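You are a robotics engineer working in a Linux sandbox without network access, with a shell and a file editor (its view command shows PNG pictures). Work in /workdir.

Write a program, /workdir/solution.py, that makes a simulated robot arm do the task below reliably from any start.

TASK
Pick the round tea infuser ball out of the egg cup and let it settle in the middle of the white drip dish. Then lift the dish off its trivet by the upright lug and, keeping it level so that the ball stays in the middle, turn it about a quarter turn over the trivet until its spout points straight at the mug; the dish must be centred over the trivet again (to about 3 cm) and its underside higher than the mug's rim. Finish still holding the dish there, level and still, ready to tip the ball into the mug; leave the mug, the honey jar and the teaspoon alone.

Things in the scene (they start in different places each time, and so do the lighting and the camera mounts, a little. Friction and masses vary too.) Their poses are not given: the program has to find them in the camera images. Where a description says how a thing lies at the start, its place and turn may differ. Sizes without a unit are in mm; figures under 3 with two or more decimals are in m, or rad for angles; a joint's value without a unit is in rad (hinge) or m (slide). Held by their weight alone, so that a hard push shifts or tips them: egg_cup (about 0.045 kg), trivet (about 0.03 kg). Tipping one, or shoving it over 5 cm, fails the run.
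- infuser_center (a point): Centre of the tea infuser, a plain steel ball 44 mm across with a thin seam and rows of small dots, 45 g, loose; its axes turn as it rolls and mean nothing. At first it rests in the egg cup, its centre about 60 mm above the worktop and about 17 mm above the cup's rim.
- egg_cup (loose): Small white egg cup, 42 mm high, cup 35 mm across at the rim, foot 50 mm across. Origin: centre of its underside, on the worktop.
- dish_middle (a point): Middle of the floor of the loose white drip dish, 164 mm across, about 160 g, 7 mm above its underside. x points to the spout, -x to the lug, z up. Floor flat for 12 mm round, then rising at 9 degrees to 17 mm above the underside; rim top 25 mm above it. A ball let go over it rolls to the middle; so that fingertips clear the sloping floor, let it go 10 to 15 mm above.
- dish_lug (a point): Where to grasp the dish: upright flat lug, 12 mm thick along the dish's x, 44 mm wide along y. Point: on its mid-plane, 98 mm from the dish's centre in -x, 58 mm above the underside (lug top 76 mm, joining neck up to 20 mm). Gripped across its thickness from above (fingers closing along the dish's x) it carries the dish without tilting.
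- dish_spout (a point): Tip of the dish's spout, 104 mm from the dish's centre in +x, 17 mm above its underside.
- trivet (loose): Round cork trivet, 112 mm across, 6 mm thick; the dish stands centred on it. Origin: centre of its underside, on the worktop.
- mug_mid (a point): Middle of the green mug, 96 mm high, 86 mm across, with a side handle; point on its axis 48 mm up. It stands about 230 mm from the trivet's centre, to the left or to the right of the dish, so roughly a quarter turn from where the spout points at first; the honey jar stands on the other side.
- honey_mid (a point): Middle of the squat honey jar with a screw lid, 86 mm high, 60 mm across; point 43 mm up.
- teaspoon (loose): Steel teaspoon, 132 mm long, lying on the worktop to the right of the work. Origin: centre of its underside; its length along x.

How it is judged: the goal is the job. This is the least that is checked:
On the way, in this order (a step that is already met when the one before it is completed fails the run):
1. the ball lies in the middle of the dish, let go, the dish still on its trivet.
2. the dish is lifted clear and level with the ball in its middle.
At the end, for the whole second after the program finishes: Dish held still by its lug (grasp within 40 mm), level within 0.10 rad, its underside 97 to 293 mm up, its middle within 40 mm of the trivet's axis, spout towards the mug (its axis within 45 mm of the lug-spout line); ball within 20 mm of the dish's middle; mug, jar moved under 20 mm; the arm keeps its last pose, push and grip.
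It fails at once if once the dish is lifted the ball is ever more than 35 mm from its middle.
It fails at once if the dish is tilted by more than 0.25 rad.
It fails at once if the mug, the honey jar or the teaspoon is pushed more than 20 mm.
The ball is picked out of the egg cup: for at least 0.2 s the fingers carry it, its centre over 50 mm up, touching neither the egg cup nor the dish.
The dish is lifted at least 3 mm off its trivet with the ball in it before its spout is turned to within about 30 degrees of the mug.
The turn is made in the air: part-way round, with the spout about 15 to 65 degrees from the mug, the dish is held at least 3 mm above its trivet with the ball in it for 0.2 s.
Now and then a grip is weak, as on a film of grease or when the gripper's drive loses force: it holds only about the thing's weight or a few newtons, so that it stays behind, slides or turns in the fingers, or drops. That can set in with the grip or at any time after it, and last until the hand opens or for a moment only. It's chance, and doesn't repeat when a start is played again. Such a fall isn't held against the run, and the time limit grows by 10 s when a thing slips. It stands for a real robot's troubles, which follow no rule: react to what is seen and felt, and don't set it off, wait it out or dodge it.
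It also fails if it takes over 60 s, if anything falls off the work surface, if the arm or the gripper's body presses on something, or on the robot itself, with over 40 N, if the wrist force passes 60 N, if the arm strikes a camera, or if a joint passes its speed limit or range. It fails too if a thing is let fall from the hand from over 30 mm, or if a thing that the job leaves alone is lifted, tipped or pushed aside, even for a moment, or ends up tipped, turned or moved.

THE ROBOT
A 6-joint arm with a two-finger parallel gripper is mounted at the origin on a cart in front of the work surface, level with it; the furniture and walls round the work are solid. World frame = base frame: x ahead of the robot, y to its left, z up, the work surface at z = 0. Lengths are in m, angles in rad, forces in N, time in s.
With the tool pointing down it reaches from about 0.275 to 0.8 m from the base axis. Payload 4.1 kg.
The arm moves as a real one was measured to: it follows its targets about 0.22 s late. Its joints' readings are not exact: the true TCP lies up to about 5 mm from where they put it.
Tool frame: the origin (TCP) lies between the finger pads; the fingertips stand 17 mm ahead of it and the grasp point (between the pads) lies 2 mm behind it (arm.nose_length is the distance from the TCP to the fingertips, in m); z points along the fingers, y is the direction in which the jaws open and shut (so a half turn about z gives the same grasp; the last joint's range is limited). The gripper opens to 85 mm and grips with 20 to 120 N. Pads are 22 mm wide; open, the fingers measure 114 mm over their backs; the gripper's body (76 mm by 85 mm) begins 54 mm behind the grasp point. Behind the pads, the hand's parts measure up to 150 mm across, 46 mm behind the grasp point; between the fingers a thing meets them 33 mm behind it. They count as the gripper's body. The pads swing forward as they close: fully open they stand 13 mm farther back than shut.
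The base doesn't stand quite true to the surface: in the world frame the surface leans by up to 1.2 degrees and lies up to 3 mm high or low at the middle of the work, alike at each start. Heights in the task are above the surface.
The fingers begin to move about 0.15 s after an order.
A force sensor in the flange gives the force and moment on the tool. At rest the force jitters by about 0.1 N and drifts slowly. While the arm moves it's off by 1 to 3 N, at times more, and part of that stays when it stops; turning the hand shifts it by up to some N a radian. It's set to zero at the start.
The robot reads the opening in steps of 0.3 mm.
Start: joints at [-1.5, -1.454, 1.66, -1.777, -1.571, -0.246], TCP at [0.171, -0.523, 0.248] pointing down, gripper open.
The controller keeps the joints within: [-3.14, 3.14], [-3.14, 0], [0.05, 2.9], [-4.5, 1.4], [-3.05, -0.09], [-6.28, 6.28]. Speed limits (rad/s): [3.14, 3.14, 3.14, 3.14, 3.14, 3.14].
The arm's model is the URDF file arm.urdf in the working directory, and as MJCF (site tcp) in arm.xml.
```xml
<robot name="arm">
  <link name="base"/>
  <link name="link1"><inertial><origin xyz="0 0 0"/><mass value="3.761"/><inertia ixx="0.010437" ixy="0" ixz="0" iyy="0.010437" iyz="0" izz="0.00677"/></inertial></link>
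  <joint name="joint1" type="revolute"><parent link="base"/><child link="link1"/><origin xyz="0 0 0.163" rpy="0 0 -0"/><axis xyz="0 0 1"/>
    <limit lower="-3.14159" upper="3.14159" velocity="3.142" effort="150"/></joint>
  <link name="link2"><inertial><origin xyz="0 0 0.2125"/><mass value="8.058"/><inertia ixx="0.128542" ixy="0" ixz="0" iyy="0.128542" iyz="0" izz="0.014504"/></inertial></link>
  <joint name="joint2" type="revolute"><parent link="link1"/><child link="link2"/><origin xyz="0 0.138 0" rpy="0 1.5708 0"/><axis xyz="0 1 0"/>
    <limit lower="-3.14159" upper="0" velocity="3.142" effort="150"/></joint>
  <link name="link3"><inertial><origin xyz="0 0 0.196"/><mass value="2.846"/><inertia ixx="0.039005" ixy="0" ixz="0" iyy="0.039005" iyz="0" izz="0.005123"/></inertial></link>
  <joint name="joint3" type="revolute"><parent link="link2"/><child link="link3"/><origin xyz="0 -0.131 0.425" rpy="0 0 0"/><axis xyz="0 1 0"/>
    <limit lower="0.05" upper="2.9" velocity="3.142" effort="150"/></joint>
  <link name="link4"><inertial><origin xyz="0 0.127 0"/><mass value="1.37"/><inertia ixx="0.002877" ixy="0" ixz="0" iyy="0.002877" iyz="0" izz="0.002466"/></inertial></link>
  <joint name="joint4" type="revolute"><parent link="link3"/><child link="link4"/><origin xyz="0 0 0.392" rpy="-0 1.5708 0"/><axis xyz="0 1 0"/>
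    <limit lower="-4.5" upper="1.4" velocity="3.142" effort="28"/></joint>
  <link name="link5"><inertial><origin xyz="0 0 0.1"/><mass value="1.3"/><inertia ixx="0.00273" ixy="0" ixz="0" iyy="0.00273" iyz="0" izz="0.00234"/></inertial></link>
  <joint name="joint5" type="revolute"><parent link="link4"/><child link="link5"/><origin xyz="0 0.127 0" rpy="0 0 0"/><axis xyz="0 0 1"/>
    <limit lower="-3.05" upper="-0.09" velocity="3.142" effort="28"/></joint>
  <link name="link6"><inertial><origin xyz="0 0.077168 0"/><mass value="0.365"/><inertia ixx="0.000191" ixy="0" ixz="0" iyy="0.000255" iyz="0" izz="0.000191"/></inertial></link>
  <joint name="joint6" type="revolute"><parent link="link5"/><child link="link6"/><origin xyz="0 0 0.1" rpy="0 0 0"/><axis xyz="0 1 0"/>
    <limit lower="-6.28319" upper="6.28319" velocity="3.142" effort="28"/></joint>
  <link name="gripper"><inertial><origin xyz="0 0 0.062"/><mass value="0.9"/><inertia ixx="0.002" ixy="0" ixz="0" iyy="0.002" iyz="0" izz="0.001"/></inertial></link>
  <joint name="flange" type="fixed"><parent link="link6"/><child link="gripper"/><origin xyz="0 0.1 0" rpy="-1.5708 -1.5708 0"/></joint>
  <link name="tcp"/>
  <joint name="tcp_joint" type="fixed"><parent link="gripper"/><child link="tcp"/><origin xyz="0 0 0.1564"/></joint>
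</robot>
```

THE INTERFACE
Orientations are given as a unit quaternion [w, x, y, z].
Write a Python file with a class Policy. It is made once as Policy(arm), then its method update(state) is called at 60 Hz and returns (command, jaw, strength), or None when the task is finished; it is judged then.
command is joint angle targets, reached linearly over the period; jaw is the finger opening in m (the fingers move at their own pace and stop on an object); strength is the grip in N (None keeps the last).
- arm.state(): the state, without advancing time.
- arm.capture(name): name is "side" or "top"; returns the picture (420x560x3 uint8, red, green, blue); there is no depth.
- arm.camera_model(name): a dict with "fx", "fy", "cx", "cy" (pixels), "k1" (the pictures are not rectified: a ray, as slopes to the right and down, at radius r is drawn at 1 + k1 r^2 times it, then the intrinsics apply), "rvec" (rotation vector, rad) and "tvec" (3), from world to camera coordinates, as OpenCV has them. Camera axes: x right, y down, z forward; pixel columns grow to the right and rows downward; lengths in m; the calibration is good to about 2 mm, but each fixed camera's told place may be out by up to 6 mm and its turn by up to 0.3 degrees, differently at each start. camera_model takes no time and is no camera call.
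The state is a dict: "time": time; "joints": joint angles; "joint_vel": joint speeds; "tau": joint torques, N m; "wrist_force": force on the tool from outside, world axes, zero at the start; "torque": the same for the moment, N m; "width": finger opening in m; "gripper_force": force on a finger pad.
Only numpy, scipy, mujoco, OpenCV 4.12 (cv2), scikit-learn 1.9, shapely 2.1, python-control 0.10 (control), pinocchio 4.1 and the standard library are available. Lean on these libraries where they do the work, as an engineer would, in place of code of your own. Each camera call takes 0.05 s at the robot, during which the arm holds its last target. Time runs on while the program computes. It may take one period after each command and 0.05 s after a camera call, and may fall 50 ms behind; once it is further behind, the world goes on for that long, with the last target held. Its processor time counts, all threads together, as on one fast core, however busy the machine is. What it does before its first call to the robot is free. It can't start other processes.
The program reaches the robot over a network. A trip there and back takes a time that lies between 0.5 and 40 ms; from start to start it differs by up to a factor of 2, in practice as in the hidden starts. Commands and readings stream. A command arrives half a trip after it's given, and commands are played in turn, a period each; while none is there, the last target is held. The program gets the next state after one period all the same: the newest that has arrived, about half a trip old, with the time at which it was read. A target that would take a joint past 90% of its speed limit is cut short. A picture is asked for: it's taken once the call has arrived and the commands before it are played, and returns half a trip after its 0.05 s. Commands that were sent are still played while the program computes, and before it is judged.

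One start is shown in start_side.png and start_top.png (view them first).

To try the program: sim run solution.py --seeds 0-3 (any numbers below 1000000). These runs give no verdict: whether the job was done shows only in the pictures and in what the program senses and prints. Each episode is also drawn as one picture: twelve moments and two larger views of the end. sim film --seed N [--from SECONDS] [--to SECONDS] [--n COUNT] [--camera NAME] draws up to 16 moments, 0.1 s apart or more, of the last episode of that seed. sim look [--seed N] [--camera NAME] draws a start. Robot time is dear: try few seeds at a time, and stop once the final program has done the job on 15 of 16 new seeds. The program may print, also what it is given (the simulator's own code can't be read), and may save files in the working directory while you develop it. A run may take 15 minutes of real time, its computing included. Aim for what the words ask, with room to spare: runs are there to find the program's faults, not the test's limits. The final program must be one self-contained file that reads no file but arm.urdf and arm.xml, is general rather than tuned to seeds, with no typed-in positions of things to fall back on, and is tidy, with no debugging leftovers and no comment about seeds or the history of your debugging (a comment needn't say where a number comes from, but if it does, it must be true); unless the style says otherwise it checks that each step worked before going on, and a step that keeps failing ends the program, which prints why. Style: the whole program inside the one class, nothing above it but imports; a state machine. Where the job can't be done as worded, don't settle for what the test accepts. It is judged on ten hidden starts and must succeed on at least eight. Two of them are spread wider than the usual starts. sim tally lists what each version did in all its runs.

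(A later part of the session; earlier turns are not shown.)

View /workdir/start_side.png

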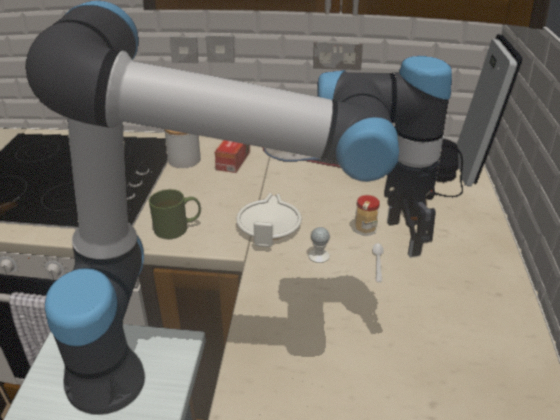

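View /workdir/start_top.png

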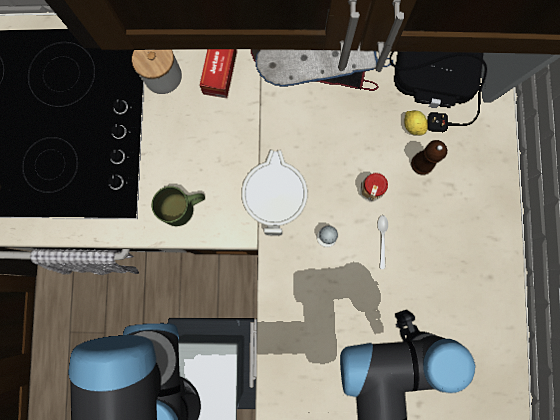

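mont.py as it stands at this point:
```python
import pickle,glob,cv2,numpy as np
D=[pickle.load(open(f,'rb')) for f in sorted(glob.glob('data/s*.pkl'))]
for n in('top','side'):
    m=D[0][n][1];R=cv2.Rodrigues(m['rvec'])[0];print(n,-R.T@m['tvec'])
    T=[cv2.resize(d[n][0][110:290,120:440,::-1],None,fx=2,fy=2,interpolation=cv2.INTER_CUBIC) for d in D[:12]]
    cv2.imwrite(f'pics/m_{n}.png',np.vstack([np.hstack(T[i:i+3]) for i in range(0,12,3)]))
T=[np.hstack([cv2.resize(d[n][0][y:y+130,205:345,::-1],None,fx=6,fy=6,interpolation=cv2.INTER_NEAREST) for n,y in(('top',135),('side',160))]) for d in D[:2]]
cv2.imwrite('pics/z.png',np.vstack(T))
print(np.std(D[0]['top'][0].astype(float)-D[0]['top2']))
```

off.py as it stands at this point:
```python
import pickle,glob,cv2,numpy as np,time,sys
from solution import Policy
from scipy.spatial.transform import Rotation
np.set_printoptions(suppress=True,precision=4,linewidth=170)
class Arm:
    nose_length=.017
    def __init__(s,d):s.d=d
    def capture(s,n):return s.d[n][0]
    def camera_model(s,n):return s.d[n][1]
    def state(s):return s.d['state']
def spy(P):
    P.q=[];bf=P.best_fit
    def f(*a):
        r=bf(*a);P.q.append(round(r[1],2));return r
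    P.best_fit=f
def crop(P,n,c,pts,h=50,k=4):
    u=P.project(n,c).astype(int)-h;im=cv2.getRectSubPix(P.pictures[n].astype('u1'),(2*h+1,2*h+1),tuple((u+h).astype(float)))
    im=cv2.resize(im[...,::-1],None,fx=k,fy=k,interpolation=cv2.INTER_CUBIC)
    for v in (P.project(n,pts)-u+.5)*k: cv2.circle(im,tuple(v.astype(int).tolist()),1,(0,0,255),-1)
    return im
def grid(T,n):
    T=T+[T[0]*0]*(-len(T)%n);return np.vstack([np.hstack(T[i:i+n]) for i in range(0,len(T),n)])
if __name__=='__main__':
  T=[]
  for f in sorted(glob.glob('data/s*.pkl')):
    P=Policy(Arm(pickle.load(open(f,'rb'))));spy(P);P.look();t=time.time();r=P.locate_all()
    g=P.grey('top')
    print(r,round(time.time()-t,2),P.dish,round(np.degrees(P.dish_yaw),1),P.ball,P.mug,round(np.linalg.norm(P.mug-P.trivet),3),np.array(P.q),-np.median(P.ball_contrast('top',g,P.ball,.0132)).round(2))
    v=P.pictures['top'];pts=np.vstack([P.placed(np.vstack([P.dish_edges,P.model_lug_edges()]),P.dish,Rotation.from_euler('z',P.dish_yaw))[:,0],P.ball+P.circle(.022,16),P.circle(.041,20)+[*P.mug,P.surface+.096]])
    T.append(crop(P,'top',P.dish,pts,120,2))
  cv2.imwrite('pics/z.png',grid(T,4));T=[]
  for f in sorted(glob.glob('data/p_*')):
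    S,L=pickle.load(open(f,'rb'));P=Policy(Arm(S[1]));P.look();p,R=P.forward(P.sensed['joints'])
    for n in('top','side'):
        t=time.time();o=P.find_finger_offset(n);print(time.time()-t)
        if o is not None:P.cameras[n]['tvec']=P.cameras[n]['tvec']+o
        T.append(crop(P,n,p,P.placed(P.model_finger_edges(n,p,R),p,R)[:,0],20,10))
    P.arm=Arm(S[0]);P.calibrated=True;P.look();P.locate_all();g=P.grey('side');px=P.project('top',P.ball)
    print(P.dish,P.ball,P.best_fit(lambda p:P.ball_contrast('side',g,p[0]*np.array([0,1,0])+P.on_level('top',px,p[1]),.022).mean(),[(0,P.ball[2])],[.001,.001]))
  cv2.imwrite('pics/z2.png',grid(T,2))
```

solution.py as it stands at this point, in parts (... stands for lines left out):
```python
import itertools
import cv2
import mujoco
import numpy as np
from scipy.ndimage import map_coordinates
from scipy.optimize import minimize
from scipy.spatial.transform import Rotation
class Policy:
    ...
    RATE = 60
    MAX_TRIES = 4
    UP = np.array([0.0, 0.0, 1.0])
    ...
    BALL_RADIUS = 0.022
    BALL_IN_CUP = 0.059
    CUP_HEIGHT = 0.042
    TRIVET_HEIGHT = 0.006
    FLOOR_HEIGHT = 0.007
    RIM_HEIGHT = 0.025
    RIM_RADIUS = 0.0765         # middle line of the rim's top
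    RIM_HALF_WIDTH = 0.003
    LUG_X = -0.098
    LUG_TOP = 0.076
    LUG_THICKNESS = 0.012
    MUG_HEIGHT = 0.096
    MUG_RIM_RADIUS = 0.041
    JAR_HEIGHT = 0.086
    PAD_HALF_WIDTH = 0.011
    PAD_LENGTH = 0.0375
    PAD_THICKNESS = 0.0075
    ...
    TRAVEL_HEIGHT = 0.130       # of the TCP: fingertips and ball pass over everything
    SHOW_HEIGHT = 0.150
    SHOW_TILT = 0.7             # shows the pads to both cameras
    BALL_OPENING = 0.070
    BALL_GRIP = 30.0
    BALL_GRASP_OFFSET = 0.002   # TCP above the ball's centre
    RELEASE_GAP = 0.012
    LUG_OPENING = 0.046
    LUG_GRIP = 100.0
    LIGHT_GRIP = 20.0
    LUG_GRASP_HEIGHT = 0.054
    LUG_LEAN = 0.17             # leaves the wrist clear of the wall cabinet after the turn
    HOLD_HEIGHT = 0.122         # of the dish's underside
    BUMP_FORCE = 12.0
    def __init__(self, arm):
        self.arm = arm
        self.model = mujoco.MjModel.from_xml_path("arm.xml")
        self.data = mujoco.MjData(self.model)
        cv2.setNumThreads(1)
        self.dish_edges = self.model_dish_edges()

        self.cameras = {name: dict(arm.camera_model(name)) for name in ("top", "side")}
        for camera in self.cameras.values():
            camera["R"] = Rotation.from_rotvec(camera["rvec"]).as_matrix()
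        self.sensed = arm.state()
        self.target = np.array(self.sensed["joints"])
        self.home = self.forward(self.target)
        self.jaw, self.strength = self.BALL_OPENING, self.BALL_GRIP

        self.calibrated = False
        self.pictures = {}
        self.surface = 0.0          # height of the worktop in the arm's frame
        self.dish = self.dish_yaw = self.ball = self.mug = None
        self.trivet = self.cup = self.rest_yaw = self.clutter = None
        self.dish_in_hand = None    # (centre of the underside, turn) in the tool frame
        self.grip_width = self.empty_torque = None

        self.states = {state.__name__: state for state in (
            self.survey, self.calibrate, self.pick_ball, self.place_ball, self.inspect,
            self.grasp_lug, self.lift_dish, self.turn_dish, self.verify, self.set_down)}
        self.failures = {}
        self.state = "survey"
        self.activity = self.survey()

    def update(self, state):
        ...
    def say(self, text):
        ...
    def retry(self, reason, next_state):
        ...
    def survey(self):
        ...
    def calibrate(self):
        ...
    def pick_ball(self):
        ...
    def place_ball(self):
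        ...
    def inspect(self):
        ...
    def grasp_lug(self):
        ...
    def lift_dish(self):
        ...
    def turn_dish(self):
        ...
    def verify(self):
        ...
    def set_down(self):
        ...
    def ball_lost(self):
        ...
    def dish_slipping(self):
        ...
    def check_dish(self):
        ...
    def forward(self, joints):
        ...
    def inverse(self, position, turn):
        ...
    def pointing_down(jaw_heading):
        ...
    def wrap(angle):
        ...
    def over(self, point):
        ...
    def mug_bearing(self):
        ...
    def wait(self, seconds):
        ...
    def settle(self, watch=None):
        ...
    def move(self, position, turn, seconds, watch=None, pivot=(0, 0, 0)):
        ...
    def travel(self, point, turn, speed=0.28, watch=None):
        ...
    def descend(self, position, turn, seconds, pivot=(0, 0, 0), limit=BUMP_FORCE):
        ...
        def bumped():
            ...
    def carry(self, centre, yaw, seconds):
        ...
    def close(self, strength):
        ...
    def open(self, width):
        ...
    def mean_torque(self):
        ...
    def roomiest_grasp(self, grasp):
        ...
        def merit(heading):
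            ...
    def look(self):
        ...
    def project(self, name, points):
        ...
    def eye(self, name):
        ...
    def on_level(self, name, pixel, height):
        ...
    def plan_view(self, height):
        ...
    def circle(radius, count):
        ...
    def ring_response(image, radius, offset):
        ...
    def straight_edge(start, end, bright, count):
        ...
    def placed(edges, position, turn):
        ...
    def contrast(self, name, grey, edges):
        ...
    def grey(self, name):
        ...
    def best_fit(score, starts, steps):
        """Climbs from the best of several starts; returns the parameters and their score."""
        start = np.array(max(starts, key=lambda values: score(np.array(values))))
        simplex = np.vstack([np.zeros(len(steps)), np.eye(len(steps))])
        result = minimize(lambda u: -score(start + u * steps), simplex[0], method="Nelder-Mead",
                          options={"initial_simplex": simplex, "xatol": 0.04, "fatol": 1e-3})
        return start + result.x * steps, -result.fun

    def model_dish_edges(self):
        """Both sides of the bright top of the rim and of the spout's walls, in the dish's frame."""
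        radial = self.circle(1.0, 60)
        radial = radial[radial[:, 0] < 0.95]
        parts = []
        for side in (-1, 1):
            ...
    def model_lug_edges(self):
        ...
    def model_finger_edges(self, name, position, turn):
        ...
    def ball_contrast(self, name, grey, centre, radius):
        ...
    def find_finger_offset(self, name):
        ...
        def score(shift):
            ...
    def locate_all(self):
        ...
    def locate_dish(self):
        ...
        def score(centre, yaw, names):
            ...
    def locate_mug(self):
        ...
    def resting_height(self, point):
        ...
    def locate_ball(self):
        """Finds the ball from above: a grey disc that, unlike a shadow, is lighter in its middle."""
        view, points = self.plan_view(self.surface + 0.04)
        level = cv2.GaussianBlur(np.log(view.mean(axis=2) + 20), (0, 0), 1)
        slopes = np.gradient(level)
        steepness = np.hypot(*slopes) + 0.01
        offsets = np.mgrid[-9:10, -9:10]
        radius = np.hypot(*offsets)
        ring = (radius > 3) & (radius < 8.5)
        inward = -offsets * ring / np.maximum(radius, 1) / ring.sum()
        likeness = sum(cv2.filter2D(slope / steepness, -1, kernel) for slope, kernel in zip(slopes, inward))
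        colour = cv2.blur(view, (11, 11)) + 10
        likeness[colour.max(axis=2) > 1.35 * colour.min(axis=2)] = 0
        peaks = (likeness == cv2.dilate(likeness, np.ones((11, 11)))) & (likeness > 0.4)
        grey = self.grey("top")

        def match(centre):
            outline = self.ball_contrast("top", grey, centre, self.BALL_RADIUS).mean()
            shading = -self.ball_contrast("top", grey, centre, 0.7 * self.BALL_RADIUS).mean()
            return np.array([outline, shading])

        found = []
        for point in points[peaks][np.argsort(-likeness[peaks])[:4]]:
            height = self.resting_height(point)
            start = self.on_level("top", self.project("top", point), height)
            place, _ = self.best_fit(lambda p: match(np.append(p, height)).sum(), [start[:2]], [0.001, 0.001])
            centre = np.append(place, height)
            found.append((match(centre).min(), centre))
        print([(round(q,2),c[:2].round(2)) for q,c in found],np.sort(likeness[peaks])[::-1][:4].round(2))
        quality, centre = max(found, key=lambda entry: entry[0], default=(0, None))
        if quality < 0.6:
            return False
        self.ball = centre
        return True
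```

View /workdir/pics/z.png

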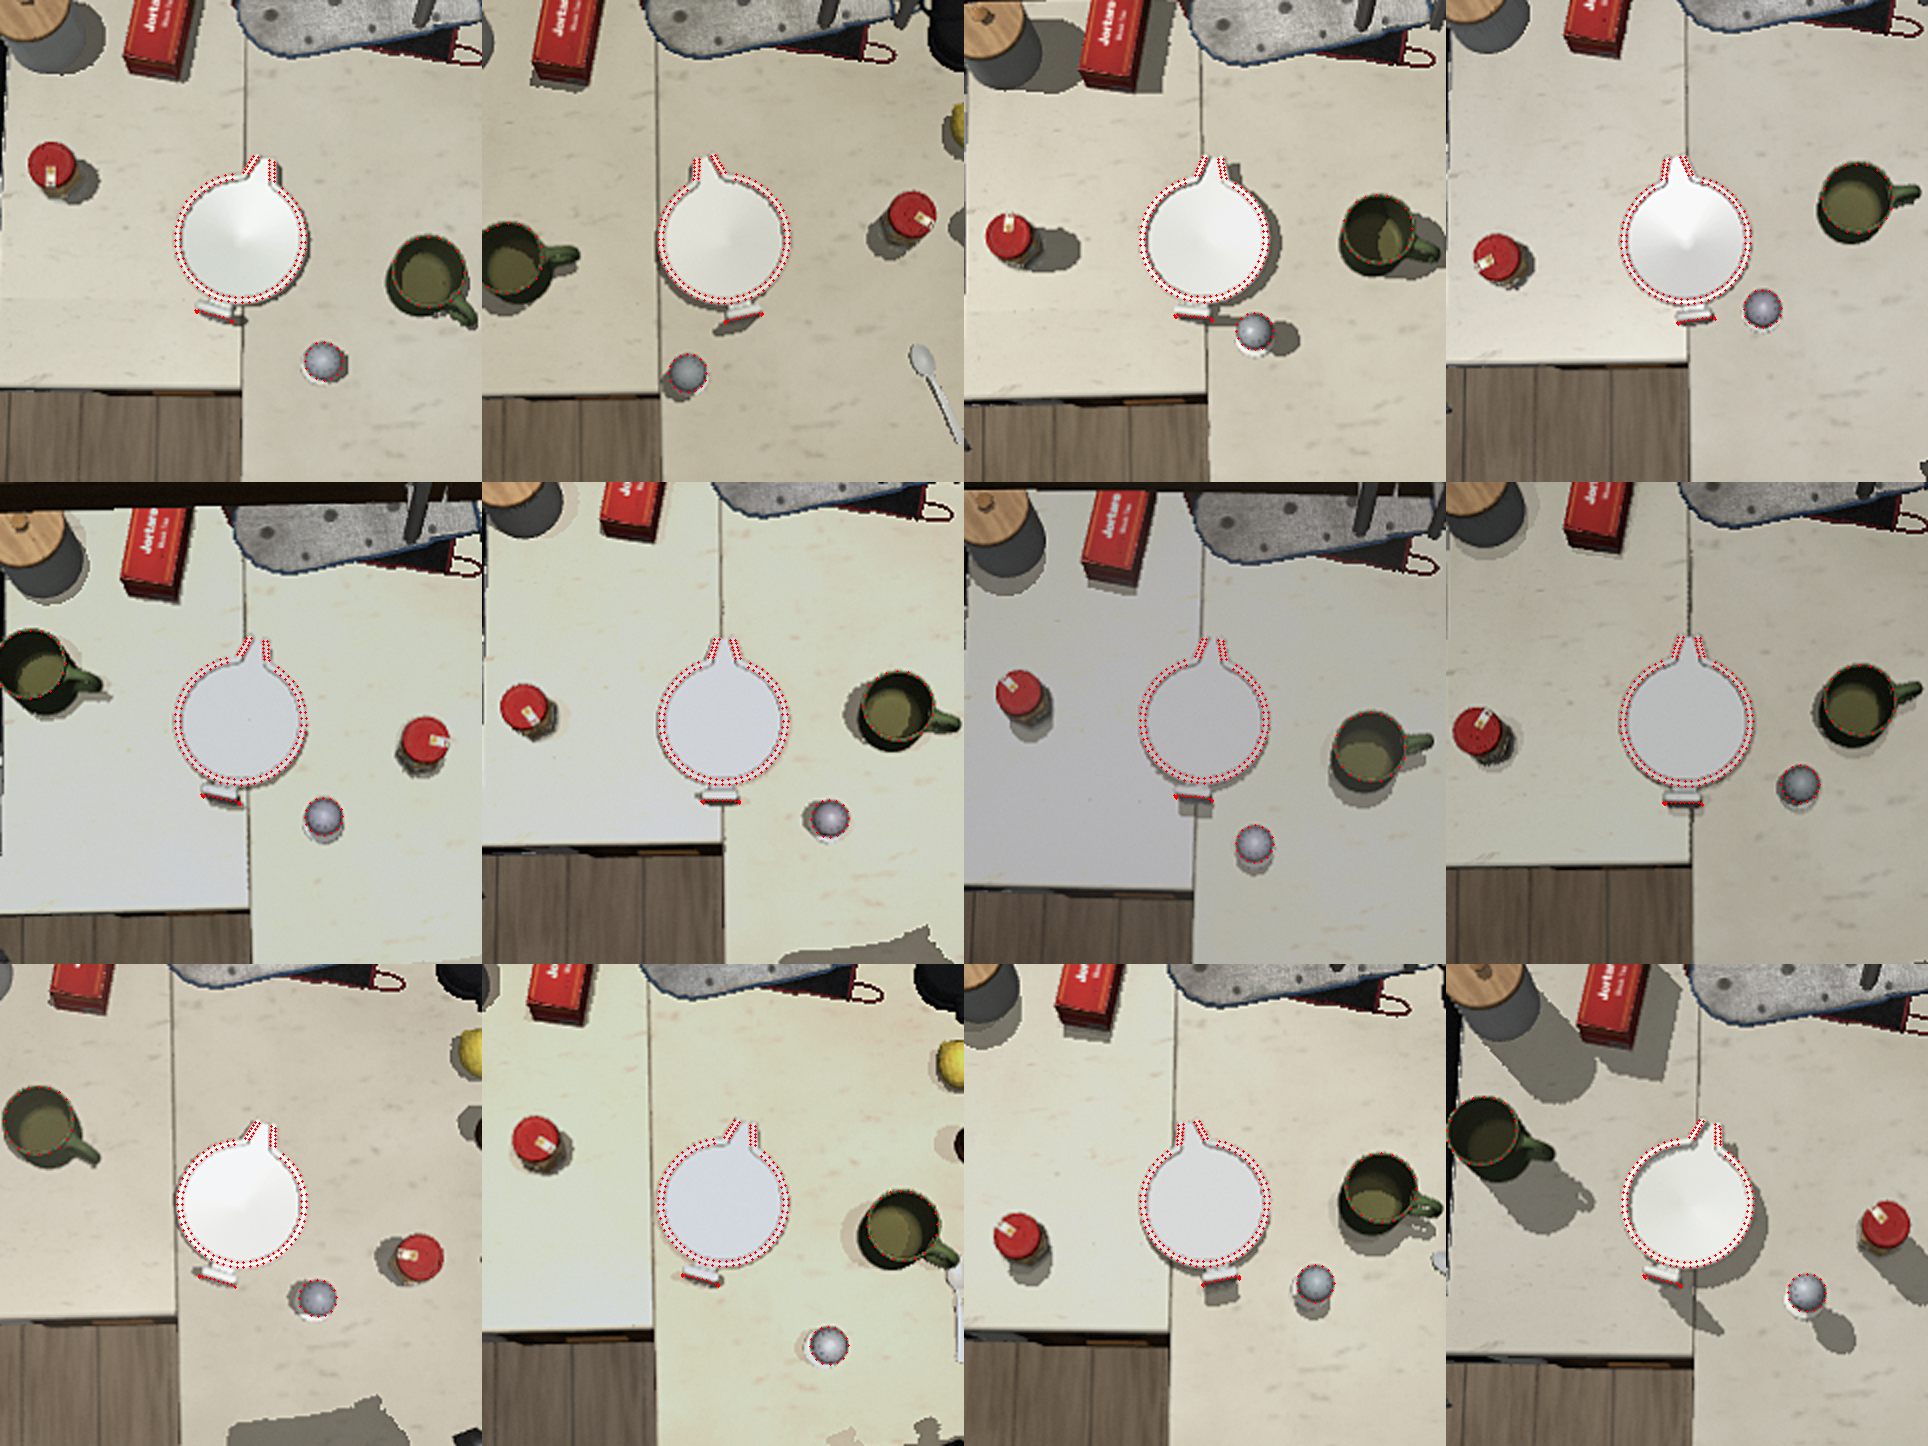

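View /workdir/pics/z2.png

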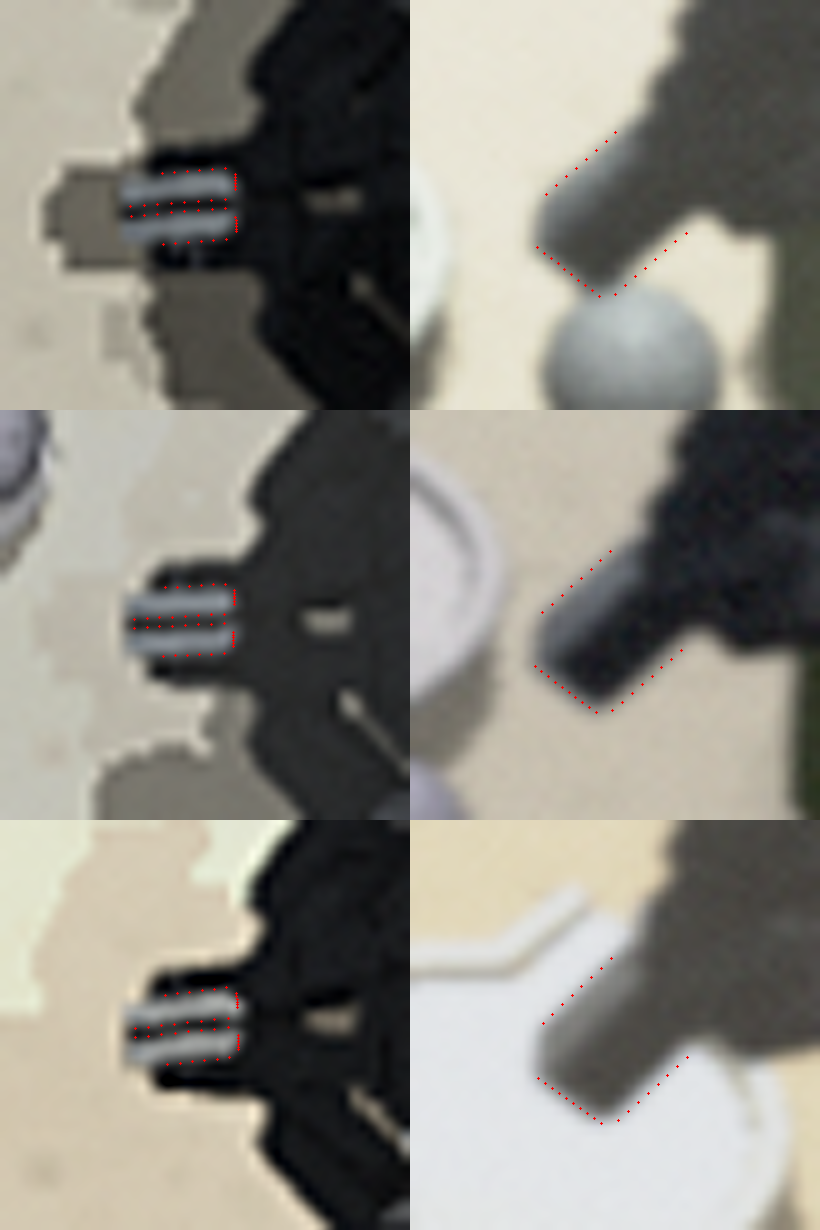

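```bash
cd /workdir; sed -i '/print(\[(round(q,2)/d; s/if quality < 0.6:/if quality < 0.85:/' solution.py
cat > wrap.txt <<'E'

import pickle, os, copy
Base = Policy
class Policy(Base):
    def __init__(s, arm):
        s.log=[];s.shots=[];s.tag='%06d'%(os.getpid());super().__init__(arm)
    def snap(s):
        return {k:copy.deepcopy(v) for k,v in s.__dict__.items() if k not in('log','shots','arm','model','data','states','activity','pictures','dish_edges')}
    def look(s,*a):
        super().look(*a);s.shots.append(({k:v.astype('u1') for k,v in s.pictures.items()},s.snap()))
    def update(s,st):
        r=super().update(st)
        if r is not None: r=s.fault(r)
        s.log.append((s.state,st,r))
        if r is None:
            s.say('end, log '+s.tag);pickle.dump((s.shots,s.log),open('data/r_%s.pkl'%s.tag,'wb'))
        return r
    def fault(s,r): return r
E
cat solution.py wrap.txt > dev.py; sim run dev.py --seeds 0-2
```

```text
seed 0: ran (25.4 s, 0.7 s of it while the program computed)
  peaks (forces smoothed over 0.04 s; joint_speed as a share of its limit): {'wrist_N': 2.73, 'joint_speed': 0.54}
  printed:
      2.5 s  calibrate: top camera is off by [-0.7 -5.5] mm (match 3.8)
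      2.5 s  calibrate: side camera is off by [-0.4  3.6] mm (match 4.2)
      2.5 s  calibrate: dish [ 5.613e-01 -2.040e-01 -2.000e-04] heading -0.27, ball [ 0.4091 -0.3052  0.0528], mug [ 0.51  -0.424]
     13.1 s  inspect: dish [ 0.5613 -0.204   0.    ] heading -0.28, ball 1 mm from its middle
     24.0 s  done: end, log 001427
seed 1: ran (24.99 s, 0.7 s of it while the program computed)
  peaks (forces smoothed over 0.04 s; joint_speed as a share of its limit): {'wrist_N': 2.26, 'joint_speed': 0.66}
  printed:
      2.5 s  calibrate: top camera is off by [-6.2  2.4] mm (match 3.5)
      2.5 s  calibrate: side camera is off by [ 5.5 -2.3] mm (match 4.5)
      2.5 s  calibrate: dish [ 0.5637 -0.287  -0.0024] heading 0.21, ball [ 0.3988 -0.2412  0.0506], mug [ 0.534 -0.036]
     13.0 s  inspect: dish [ 0.5637 -0.287  -0.0024] heading 0.21, ball 2 mm from its middle
     23.6 s  done: end, log 001428
seed 2: ran (24.92 s, 0.66 s of it while the program computed)
  peaks (forces smoothed over 0.04 s; joint_speed as a share of its limit): {'wrist_N': 2.07, 'joint_speed': 0.54}
  printed:
      2.5 s  calibrate: top camera is off by [-1.3 -6.5] mm (match 3.9)
      2.5 s  calibrate: side camera is off by [-4.6 -8.2] mm (match 4.2)
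      2.5 s  calibrate: dish [ 0.5692 -0.2068 -0.0006] heading -0.12, ball [ 0.4484 -0.2678  0.0524], mug [ 0.56  -0.418]
     12.7 s  inspect: dish [ 5.692e-01 -2.068e-01 -4.000e-04] heading -0.12, ball 2 mm from its middle
     23.5 s  done: end, log 001430
seed 0 drawn, picture: /workdir/pics/film_18_0.png
seed 1 drawn, picture: /workdir/pics/film_18_1.png
seed 2 drawn, picture: /workdir/pics/film_18_2.png
3 run
```

View /workdir/pics/film_18_1.png

```bash
cd /workdir; cat > plot.py <<'E'
from off import *
import matplotlib;matplotlib.use('Agg');import matplotlib.pyplot as plt
def load(tag):return pickle.load(open(glob.glob(f'data/r_*{tag}.pkl')[0],'rb'))
def restore(shot):
    P=Policy(Arm(pickle.load(open(glob.glob('data/s00*')[0],'rb'))));P.__dict__.update(shot[1]);P.pictures={k:v.astype('f4') for k,v in shot[0].items()};return P
if __name__=='__main__':
  tags=sys.argv[1:];fig,ax=plt.subplots(5,len(tags),figsize=(19,12),sharex='col',squeeze=False)
  for j,t in enumerate(tags):
    S,L=load(t);P=restore(S[0]);T=np.array([l[1]['time'] for l in L]);g=lambda k:np.array([l[1][k] for l in L])
    ax[0,j].plot(T,[P.forward(q)[0][2] for q in g('joints')]);ax[1,j].plot(T,g('width')*1e3);ax[2,j].plot(T,g('gripper_force'));ax[3,j].plot(T,g('wrist_force'));ax[4,j].plot(T,g('torque'));ax[4,j].set_ylim(-.6,.6)
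    for i in range(1,len(L)):
        if L[i][0]!=L[i-1][0]:
            for a in ax[:,j]:a.axvline(T[i],c='k',lw=.5)
            ax[0,j].text(T[i],.2,L[i][0],rotation=90)
    for a in ax[:,j]:a.grid()
    print(t,[(s,np.unique((g('width')*1e3).round(1)[[l[0]==s for l in L]])) for s in('lift_dish','turn_dish','verify')])
  plt.tight_layout();plt.savefig('pics/z.png')
  cv2.imwrite('pics/z2.png',np.vstack([np.hstack([cv2.resize(s[0][n][60:300,150:390,::-1],None,fx=2,fy=2,interpolation=cv2.INTER_CUBIC) for s in load(t)[0][-2:] for n in('top','side')]) for t in tags]))
E
python plot.py 1427 1428 1430
```

View /workdir/pics/z.png

View /workdir/pics/z2.png

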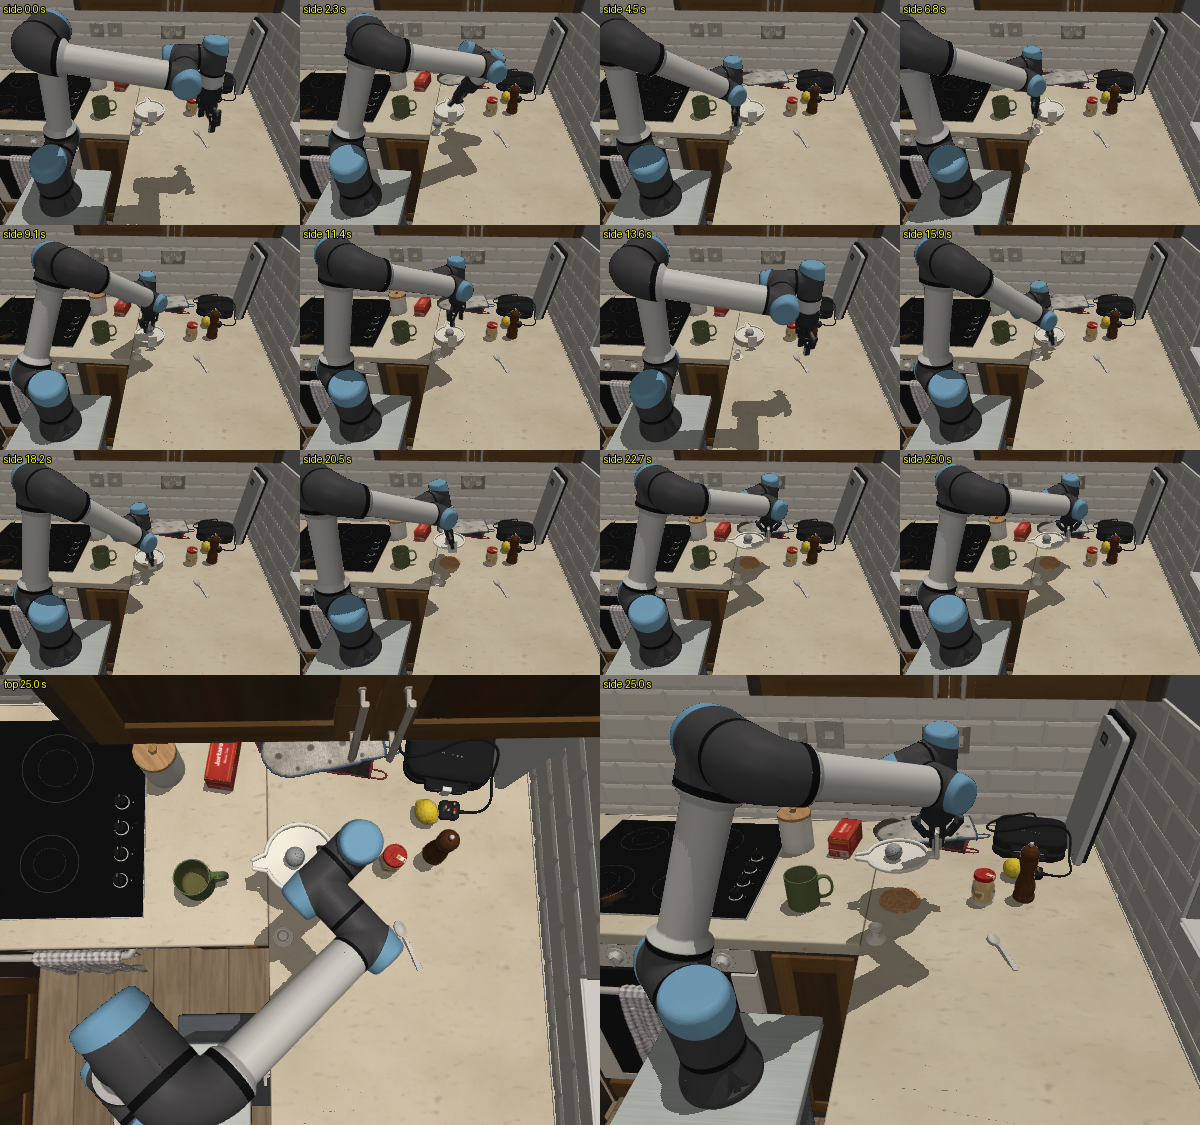

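```text
1427 [('lift_dish', array([10.8])), ('turn_dish', array([10.8])), ('verify', array([10.8]))]
1428 [('lift_dish', array([10.8])), ('turn_dish', array([10.8])), ('verify', array([10.8]))]
1430 [('lift_dish', array([10.8])), ('turn_dish', array([10.8])), ('verify', array([10.8]))]
```

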